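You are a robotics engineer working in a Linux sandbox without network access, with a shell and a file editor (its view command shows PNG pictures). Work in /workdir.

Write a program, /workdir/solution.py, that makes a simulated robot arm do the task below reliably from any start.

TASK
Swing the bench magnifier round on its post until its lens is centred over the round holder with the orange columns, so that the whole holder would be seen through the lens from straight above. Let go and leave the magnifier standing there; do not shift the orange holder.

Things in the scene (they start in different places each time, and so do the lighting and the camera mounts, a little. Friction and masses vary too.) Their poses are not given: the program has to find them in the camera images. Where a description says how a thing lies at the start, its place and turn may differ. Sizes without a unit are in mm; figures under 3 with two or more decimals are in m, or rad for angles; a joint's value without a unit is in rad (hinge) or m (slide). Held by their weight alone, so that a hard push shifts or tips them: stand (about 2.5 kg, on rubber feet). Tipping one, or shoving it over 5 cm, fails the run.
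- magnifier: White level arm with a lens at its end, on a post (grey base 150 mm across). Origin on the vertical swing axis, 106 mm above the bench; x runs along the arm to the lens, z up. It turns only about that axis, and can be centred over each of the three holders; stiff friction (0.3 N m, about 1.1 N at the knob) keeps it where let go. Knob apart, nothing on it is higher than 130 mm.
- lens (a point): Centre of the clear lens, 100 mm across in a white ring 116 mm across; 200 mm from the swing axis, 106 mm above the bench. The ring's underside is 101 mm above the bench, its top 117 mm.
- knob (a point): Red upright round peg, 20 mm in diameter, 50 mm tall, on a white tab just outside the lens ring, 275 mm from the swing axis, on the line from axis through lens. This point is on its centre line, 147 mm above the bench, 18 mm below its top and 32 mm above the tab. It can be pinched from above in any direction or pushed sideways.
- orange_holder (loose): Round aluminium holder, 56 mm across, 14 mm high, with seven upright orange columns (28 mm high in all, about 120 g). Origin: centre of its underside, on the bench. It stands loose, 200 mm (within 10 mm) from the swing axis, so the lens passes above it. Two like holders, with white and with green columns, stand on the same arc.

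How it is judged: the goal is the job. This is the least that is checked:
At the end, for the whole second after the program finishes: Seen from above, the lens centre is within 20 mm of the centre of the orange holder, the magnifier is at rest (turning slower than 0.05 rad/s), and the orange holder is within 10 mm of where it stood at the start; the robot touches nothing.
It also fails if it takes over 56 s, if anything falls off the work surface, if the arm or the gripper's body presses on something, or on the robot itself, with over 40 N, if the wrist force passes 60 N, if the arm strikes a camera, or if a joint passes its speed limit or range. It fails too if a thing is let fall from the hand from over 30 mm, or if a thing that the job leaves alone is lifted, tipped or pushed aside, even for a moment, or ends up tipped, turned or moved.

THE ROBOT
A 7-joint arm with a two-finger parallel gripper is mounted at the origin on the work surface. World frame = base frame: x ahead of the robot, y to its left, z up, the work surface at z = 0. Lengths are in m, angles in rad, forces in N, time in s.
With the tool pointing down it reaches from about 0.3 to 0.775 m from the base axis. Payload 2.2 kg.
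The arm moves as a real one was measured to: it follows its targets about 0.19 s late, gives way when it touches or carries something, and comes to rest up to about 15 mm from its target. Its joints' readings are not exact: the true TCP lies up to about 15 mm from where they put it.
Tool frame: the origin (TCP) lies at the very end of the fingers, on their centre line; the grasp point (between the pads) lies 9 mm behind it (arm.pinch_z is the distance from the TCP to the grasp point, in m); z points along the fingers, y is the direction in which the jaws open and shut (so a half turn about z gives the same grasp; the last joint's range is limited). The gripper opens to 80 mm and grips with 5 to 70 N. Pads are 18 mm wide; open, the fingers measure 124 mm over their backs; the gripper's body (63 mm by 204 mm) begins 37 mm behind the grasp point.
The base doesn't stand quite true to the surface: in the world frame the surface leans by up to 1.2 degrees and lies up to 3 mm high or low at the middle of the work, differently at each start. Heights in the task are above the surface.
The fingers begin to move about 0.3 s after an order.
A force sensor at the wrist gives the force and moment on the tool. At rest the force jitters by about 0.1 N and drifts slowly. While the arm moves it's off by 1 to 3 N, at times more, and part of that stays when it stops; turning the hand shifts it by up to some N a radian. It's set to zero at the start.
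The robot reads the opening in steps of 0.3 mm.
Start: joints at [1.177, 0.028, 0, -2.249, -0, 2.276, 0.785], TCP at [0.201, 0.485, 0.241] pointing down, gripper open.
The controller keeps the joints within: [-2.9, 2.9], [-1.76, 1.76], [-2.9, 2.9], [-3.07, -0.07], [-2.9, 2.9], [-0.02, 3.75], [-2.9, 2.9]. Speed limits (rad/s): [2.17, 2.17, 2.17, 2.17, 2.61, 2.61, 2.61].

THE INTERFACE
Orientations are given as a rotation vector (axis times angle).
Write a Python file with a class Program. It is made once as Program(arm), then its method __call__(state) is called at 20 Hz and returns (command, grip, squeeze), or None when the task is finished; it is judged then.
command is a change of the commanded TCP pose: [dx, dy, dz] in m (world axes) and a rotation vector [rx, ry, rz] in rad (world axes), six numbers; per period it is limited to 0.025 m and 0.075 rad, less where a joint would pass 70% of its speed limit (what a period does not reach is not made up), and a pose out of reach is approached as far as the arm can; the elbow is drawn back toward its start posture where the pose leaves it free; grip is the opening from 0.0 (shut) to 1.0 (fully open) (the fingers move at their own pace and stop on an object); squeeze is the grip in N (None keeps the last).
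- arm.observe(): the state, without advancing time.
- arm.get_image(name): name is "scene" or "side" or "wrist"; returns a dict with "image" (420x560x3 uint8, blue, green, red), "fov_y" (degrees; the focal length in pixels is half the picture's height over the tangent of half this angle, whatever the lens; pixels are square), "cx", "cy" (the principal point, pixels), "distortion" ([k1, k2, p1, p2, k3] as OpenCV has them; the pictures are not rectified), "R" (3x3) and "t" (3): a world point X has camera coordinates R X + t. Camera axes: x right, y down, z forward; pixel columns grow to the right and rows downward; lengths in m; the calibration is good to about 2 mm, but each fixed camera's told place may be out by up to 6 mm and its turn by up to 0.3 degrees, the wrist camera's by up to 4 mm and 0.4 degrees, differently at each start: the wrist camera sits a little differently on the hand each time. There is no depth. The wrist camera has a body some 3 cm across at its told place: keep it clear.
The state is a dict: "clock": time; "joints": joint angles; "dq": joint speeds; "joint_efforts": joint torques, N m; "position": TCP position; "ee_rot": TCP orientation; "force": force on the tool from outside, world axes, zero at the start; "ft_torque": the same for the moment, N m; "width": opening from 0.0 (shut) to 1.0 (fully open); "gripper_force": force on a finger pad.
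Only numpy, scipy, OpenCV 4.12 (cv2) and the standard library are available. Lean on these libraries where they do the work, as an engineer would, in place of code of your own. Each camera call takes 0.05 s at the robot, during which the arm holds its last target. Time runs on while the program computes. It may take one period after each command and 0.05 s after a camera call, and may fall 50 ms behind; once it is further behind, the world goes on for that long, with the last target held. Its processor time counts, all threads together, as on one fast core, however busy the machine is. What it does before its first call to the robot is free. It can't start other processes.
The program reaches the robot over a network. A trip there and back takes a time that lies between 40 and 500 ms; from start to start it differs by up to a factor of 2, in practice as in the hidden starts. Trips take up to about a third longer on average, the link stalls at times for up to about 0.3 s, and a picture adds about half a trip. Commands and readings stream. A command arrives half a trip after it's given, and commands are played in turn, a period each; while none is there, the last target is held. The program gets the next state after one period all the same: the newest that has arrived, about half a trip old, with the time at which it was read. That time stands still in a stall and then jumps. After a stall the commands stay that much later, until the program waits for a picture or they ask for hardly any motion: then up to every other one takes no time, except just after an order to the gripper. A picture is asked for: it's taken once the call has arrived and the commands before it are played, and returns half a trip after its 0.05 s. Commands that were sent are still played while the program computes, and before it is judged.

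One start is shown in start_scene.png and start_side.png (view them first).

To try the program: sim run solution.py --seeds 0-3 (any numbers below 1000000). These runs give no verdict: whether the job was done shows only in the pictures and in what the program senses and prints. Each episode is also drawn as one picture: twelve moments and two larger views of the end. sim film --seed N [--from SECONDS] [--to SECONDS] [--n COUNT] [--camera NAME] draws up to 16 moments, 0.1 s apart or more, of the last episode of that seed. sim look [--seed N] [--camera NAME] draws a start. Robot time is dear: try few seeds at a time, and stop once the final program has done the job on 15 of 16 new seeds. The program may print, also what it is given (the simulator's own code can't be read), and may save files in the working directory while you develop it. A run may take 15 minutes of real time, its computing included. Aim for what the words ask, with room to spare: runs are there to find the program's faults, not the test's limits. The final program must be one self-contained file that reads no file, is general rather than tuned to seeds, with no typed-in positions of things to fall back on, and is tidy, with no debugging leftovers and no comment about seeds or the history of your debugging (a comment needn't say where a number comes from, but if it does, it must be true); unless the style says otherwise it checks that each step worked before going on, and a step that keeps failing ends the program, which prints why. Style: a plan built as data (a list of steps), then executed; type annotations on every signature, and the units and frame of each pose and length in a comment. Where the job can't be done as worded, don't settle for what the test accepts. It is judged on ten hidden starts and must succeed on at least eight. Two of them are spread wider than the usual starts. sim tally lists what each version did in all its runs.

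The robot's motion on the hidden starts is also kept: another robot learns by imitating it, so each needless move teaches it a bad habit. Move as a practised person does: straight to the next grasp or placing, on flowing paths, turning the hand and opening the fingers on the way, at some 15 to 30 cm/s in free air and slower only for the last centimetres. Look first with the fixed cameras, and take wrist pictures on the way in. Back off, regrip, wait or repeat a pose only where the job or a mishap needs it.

View /workdir/start_scene.png

View /workdir/start_side.png

```bash
cd /workdir; ls -la; sim --help; sim run --help; sim look --help; sim film --help; python3 -V; nproc
```

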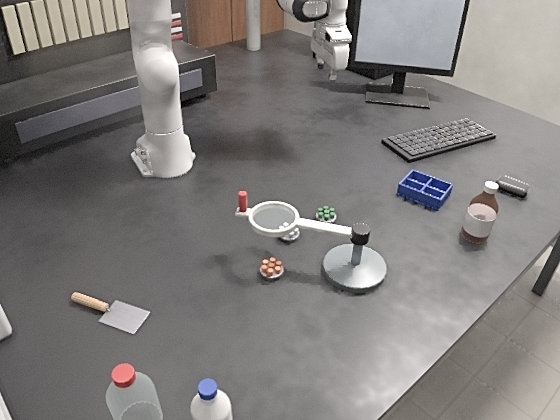

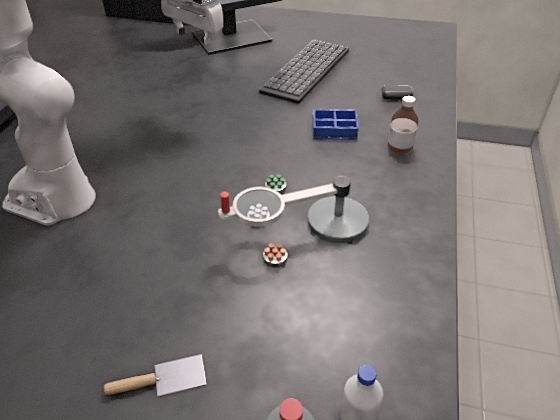

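```text
total 636
drwxr-xr-x  3 agent agent   4096 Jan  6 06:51 .
drwxr-xr-x 23 root  root    4096 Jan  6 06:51 ..
drwxr-xr-x  2 agent agent   4096 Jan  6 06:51 pics
-rw-r--r--  1 agent agent 329747 Jan  1  1970 start_scene.png
-rw-r--r--  1 agent agent 303583 Jan  1  1970 start_side.png
usage: sim [-h] {run,look,film,tally} ...

positional arguments:
  {run,look,film,tally}

options:
  -h, --help            show this help message and exit
usage: sim run [-h] [--seeds SEEDS] [--film] program

positional arguments:
  program

options:
  -h, --help     show this help message and exit
  --seeds SEEDS
  --film
usage: sim look [-h] [--seed SEED] [--camera CAMERA]

options:
  -h, --help       show this help message and exit
  --seed SEED
  --camera CAMERA
usage: sim film [-h] [--seed SEED] [--from START] [--to STOP] [--n N]
                [--camera CAMERA]

options:
  -h, --help       show this help message and exit
  --seed SEED
  --from START
  --to STOP
  --n N
  --camera CAMERA
Python 3.13.15
4
```

```bash
cd /workdir; for s in 0 1 2 3; do sim look --seed $s; done; sim look --seed 0 --camera wrist; ls -la pics; python3 -c "import cv2,scipy,numpy;print(cv2.__version__,scipy.__version__,numpy.__version__)"; pip list 2>/dev/null
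```

```text
picture: /workdir/pics/look_1.png
picture: /workdir/pics/look_2.png
picture: /workdir/pics/look_3.png
picture: /workdir/pics/look_4.png
picture: /workdir/pics/look_5.png
total 1616
drwxr-xr-x 2 agent agent   4096 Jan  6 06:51 .
drwxr-xr-x 3 agent agent   4096 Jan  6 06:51 ..
-rw-r--r-- 1 agent agent 347350 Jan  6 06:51 look_1.png
-rw-r--r-- 1 agent agent 332414 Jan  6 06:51 look_2.png
-rw-r--r-- 1 agent agent 335973 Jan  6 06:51 look_3.png
-rw-r--r-- 1 agent agent 345454 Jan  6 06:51 look_4.png
-rw-r--r-- 1 agent agent 271359 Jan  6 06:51 look_5.png
4.12.0 1.16.1 2.3.5
```

```bash
cd /workdir; mkdir -p data; cat > cap.py <<'E'
import pickle,time,glob
class Program:
    def __init__(s,arm):
        s.arm=arm
    def __call__(s,st):
        d={n:s.arm.get_image(n) for n in ("scene","side","wrist")}
        d['st']=st; d['st2']=s.arm.observe()
        n=len(glob.glob('/workdir/data/c*.pkl'))
        pickle.dump(d,open('/workdir/data/c%02d.pkl'%n,'wb'))
        print(n,st['clock'],d['st2']['clock'],s.arm.pinch_z)
        return None
E
sim run cap.py --seeds 0-7; ls data pics; python3 -c "
import cv2,numpy as np
a=[cv2.imread('pics/look_%d.png'%i) for i in range(1,6)]
print([x.shape for x in a])"
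```

```text
seed 0: ran (1.89 s)
  peaks (forces smoothed over 0.04 s; joint_speed as a share of its limit): {'wrist_N': 0.04, 'joint_speed': 0.0}
  printed:
    2 0.0 0.5583 0.0088
seed 1: ran (1.98 s)
  peaks (forces smoothed over 0.04 s; joint_speed as a share of its limit): {'wrist_N': 0.04, 'joint_speed': 0.0}
  printed:
    1 0.0 0.5917 0.0088
seed 2: ran (1.92 s)
  peaks (forces smoothed over 0.04 s; joint_speed as a share of its limit): {'wrist_N': 0.03, 'joint_speed': 0.0}
  printed:
    3 0.0 0.575 0.0088
seed 3: ran (1.9 s)
  peaks (forces smoothed over 0.04 s; joint_speed as a share of its limit): {'wrist_N': 0.04, 'joint_speed': 0.0}
  printed:
    0 0.0 0.5583 0.0088
seed 4: ran (2.18 s)
  peaks (forces smoothed over 0.04 s; joint_speed as a share of its limit): {'wrist_N': 0.04, 'joint_speed': 0.0}
  printed:
    4 0.0 0.8167 0.0088
seed 5: ran (2.04 s)
  peaks (forces smoothed over 0.04 s; joint_speed as a share of its limit): {'wrist_N': 0.03, 'joint_speed': 0.0}
  printed:
    5 0.0 0.6917 0.0088
seed 6: ran (1.98 s)
  peaks (forces smoothed over 0.04 s; joint_speed as a share of its limit): {'wrist_N': 0.04, 'joint_speed': 0.0}
  printed:
    7 0.0 0.625 0.0088
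seed 7: ran (1.81 s)
  peaks (forces smoothed over 0.04 s; joint_speed as a share of its limit): {'wrist_N': 0.05, 'joint_speed': 0.0}
  printed:
    6 0.0 0.4667 0.0088
8 run
data:
c00.pkl
c01.pkl
c02.pkl
c03.pkl
c04.pkl
c05.pkl
c06.pkl
c07.pkl

pics:
look_1.png
look_2.png
look_3.png
look_4.png
look_5.png
[(420, 560, 3), (420, 560, 3), (420, 560, 3), (420, 560, 3), (420, 560, 3)]
```

```bash
cd /workdir; cat > v.py <<'E'
import pickle,cv2,numpy as np
np.set_printoptions(precision=3,suppress=True)
D=[pickle.load(open('data/c%02d.pkl'%i,'rb')) for i in range(8)]
for d in D[:3]:
  for n in ('scene','side','wrist'):
    c=d[n]; R=np.array(c['R']);print(n,c['fov_y'],c['cx'],c['cy'],c['distortion'],-R.T@np.array(c['t']),R.ravel(), list(c))
print(D[0]['st'])
for n in ('scene','side'):
  cv2.imwrite('pics/m_%s.png'%n,np.vstack([np.hstack([d[n]['image'] for d in D[i:i+3]]+[D[0]['wrist']['image']]*(i==6)) for i in (0,3,6)]))
E
python3 v.py
```

View /workdir/pics/m_scene.png

View /workdir/pics/m_side.png

```text
scene 49.03020363361587 272.8274803677065 215.7375469777084 [-0.119  0.     0.     0.     0.   ] [ 1.132 -0.571  0.764] [ 0.675  0.737  0.013  0.485 -0.432 -0.76  -0.555  0.52  -0.649] ['image', 'fov_y', 'cx', 'cy', 'distortion', 'R', 't']
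side 43.321997845789745 271.9680417076009 206.23591939660344 [0.055 0.    0.    0.    0.   ] [ 0.731 -0.837  0.861] [ 0.968  0.248  0.027  0.186 -0.646 -0.74  -0.166  0.722 -0.672] ['image', 'fov_y', 'cx', 'cy', 'distortion', 'R', 't']
wrist 55.624733071632065 273.77082801341805 213.85662172192772 [-0.001  0.     0.     0.     0.   ] [0.224 0.561 0.334] [ 0.923 -0.386  0.    -0.36  -0.861  0.359 -0.138 -0.331 -0.933] ['image', 'fov_y', 'cx', 'cy', 'distortion', 'R', 't']
scene 49.03020363361587 272.8274803677065 215.7375469777084 [-0.119  0.     0.     0.     0.   ] [ 1.144 -0.578  0.724] [ 0.694  0.72  -0.005  0.433 -0.423 -0.796 -0.575  0.55  -0.605] ['image', 'fov_y', 'cx', 'cy', 'distortion', 'R', 't']
side 43.321997845789745 271.9680417076009 206.23591939660344 [0.055 0.    0.    0.    0.   ] [ 0.783 -0.84   0.875] [ 0.973  0.227 -0.038  0.125 -0.66  -0.741 -0.193  0.717 -0.67 ] ['image', 'fov_y', 'cx', 'cy', 'distortion', 'R', 't']
wrist 55.624733071632065 273.77082801341805 213.85662172192772 [-0.001  0.     0.     0.     0.   ] [0.224 0.561 0.334] [ 0.923 -0.386  0.    -0.36  -0.861  0.359 -0.138 -0.331 -0.933] ['image', 'fov_y', 'cx', 'cy', 'distortion', 'R', 't']
scene 49.03020363361587 272.8274803677065 215.7375469777084 [-0.119  0.     0.     0.     0.   ] [ 1.129 -0.566  0.768] [ 0.679  0.734  0.01   0.474 -0.427 -0.77  -0.561  0.527 -0.638] ['image', 'fov_y', 'cx', 'cy', 'distortion', 'R', 't']
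side 43.321997845789745 271.9680417076009 206.23591939660344 [0.055 0.    0.    0.    0.   ] [ 0.769 -0.865  0.857] [ 0.968  0.25   0.009  0.171 -0.633 -0.755 -0.183  0.733 -0.655] ['image', 'fov_y', 'cx', 'cy', 'distortion', 'R', 't']
wrist 55.624733071632065 273.77082801341805 213.85662172192772 [-0.001  0.     0.     0.     0.   ] [0.224 0.561 0.334] [ 0.923 -0.386  0.    -0.36  -0.861  0.359 -0.138 -0.331 -0.933] ['image', 'fov_y', 'cx', 'cy', 'distortion', 'R', 't']
{'clock': 0.0, 'joints': array([ 1.177,  0.027, -0.001, -2.248,  0.   ,  2.276,  0.785]), 'dq': array([ 0.   ,  0.002, -0.   , -0.001, -0.   , -0.002,  0.   ]), 'joint_efforts': array([  0.641, -29.159,   0.714,  20.518,   0.457,   2.184,  -0.052]), 'position': array([0.202, 0.485, 0.242]), 'ee_rot': array([-2.613, -1.742, -0.002]), 'force': array([0., 0., 0.]), 'ft_torque': array([-0.002, -0.003, -0.004]), 'gripper_force': 0.0, 'width': 0.9994285714285716}
```

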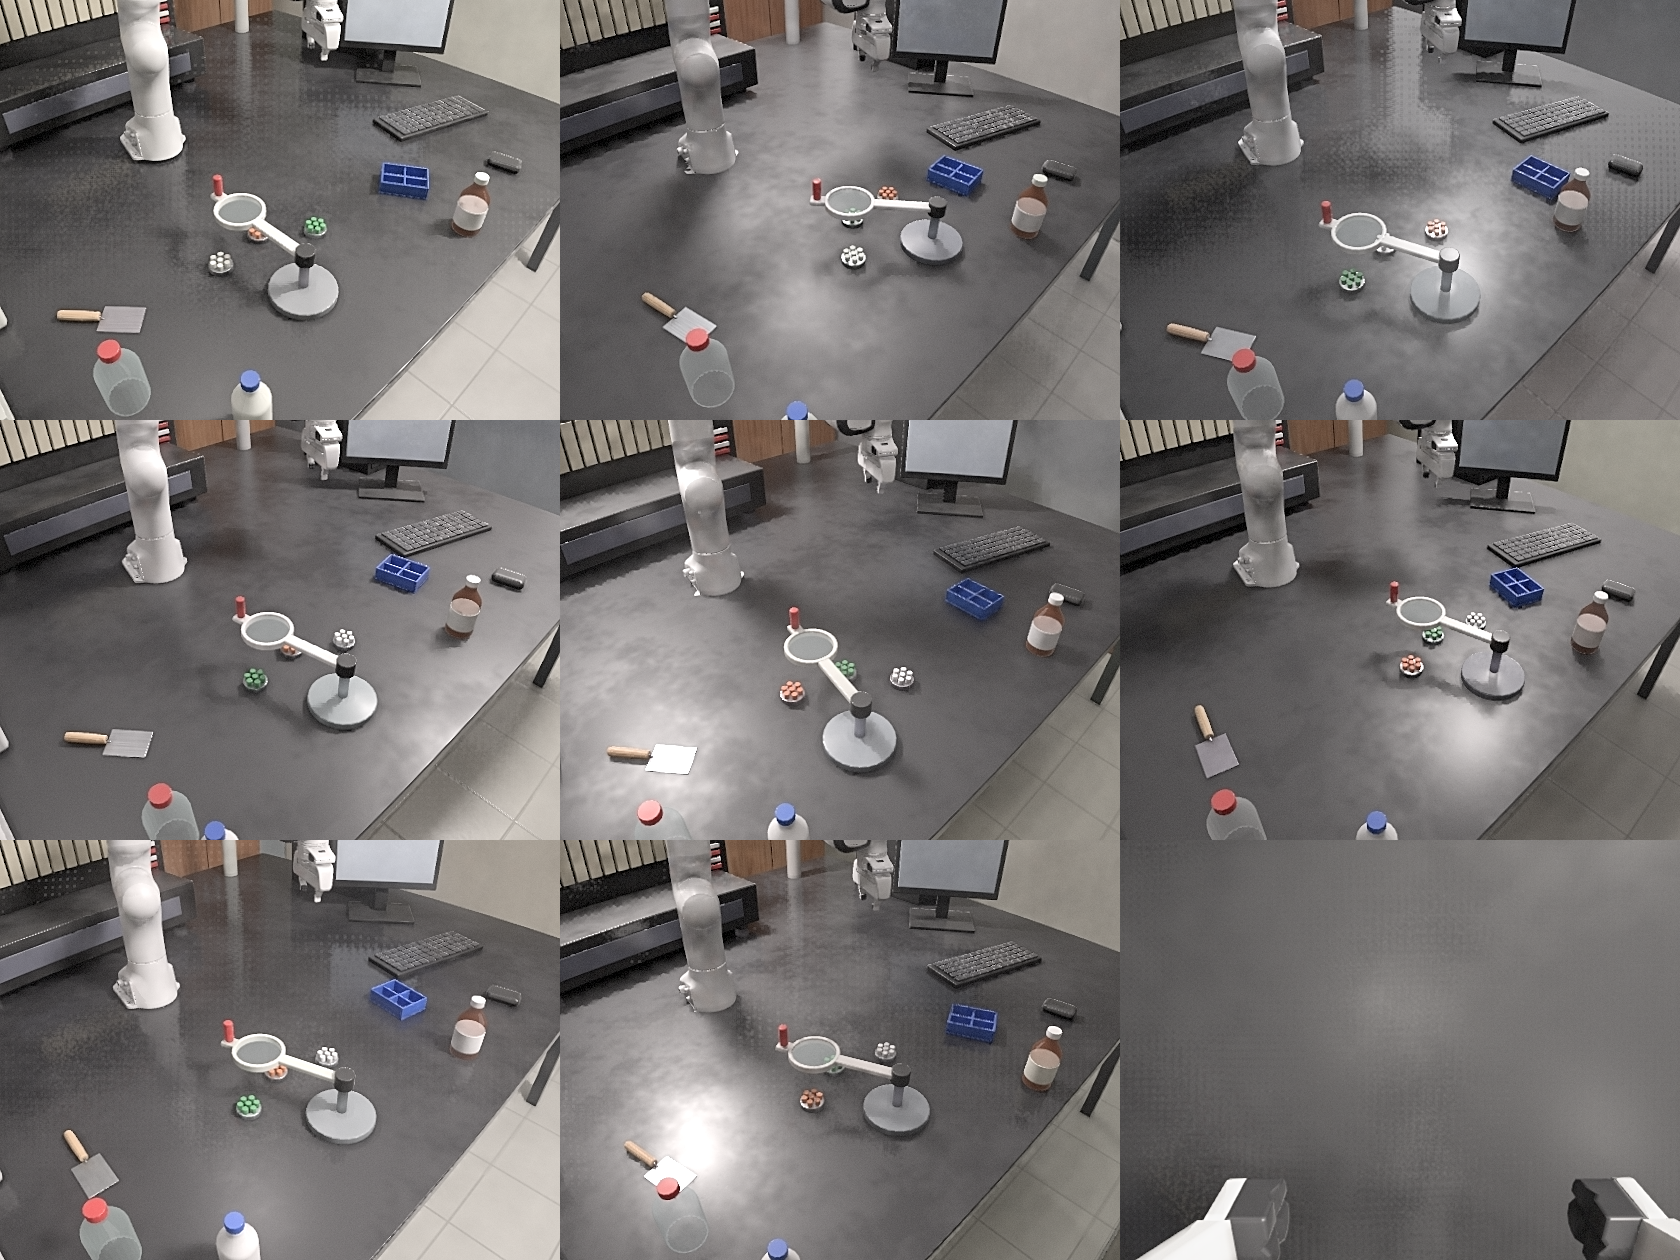

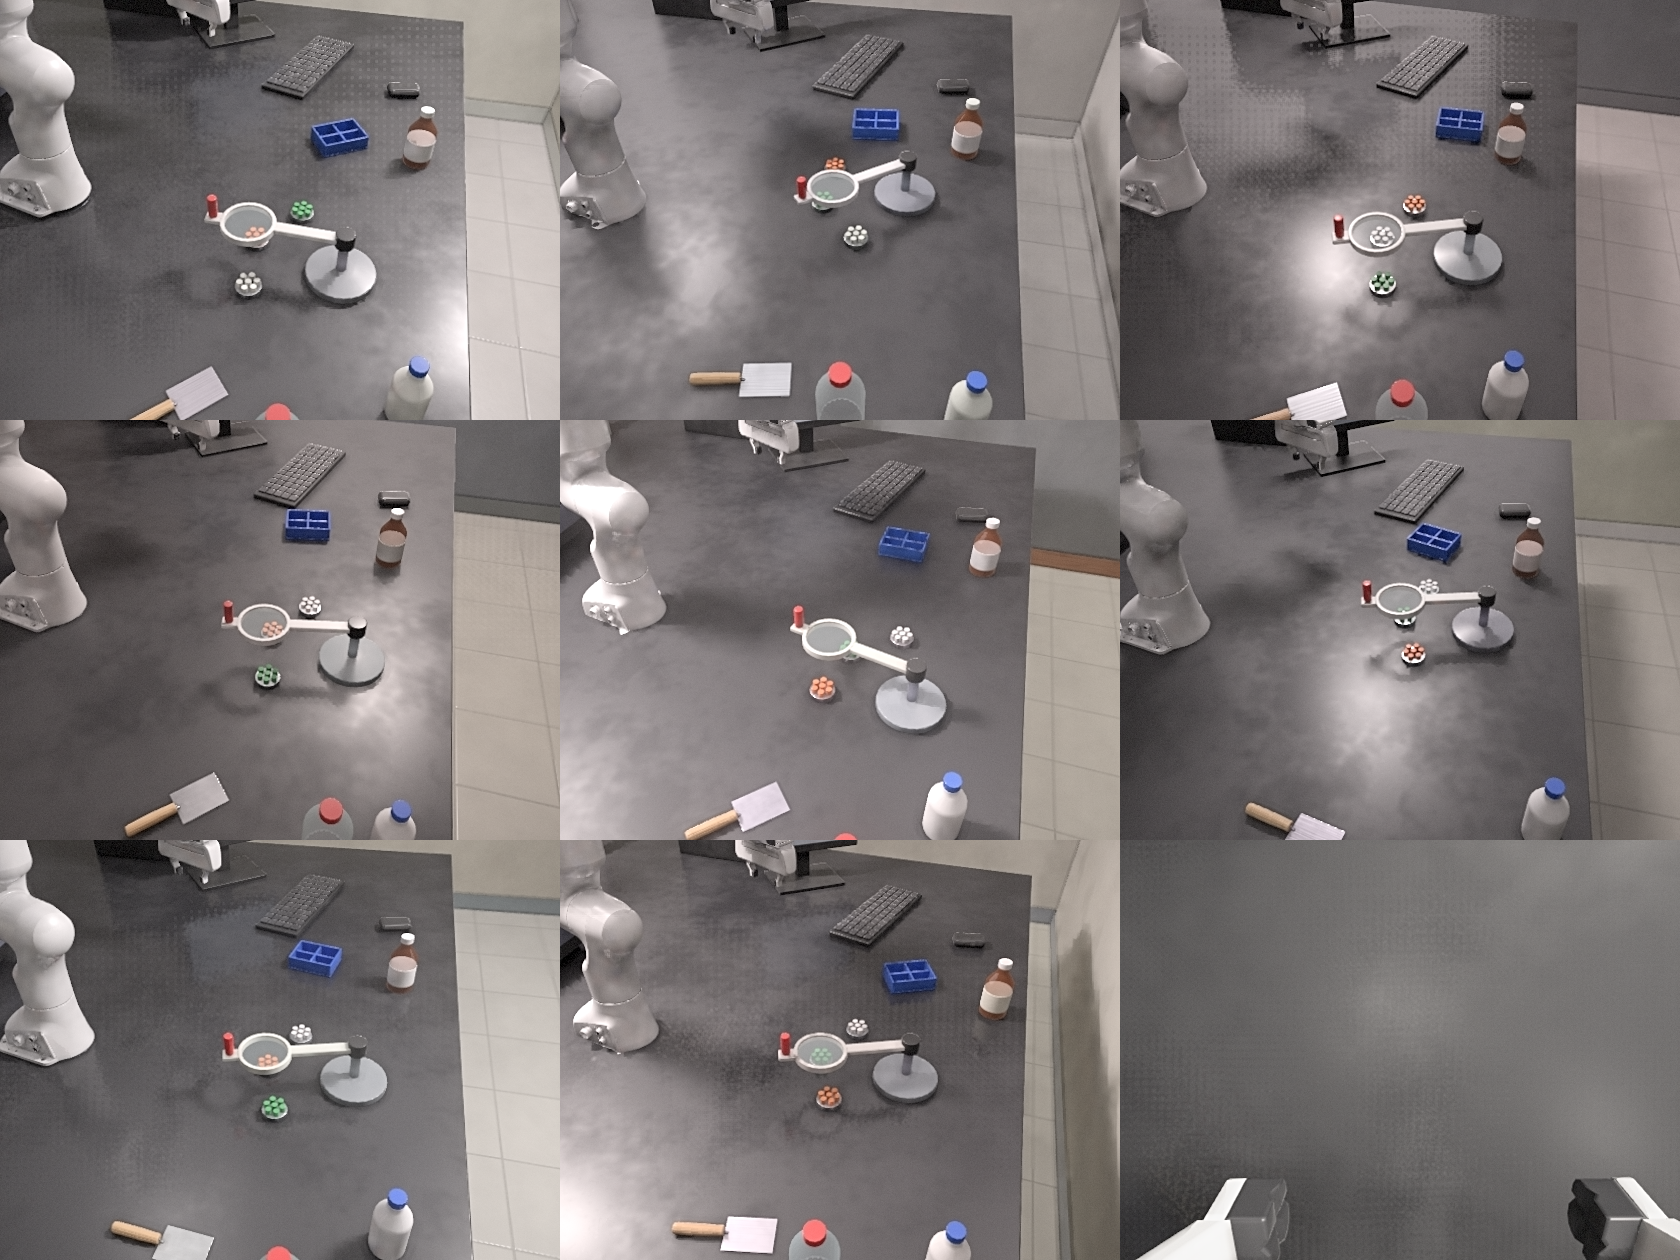

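```bash
cd /workdir; cat > v.py <<'E'
import pickle,cv2,numpy as np
D=[pickle.load(open('data/c%02d.pkl'%i,'rb')) for i in range(8)]
for n in ('scene','side'):
  T=[cv2.resize(d[n]['image'][140:350,195:405],None,fx=3,fy=3,interpolation=cv2.INTER_CUBIC) for d in D]
  T.append(T[0]*0)
  cv2.imwrite('pics/m_%s.png'%n,np.vstack([np.hstack(T[i:i+3]) for i in (0,3,6)]))
E
python3 v.py
```

View /workdir/pics/m_scene.png

View /workdir/pics/m_side.png

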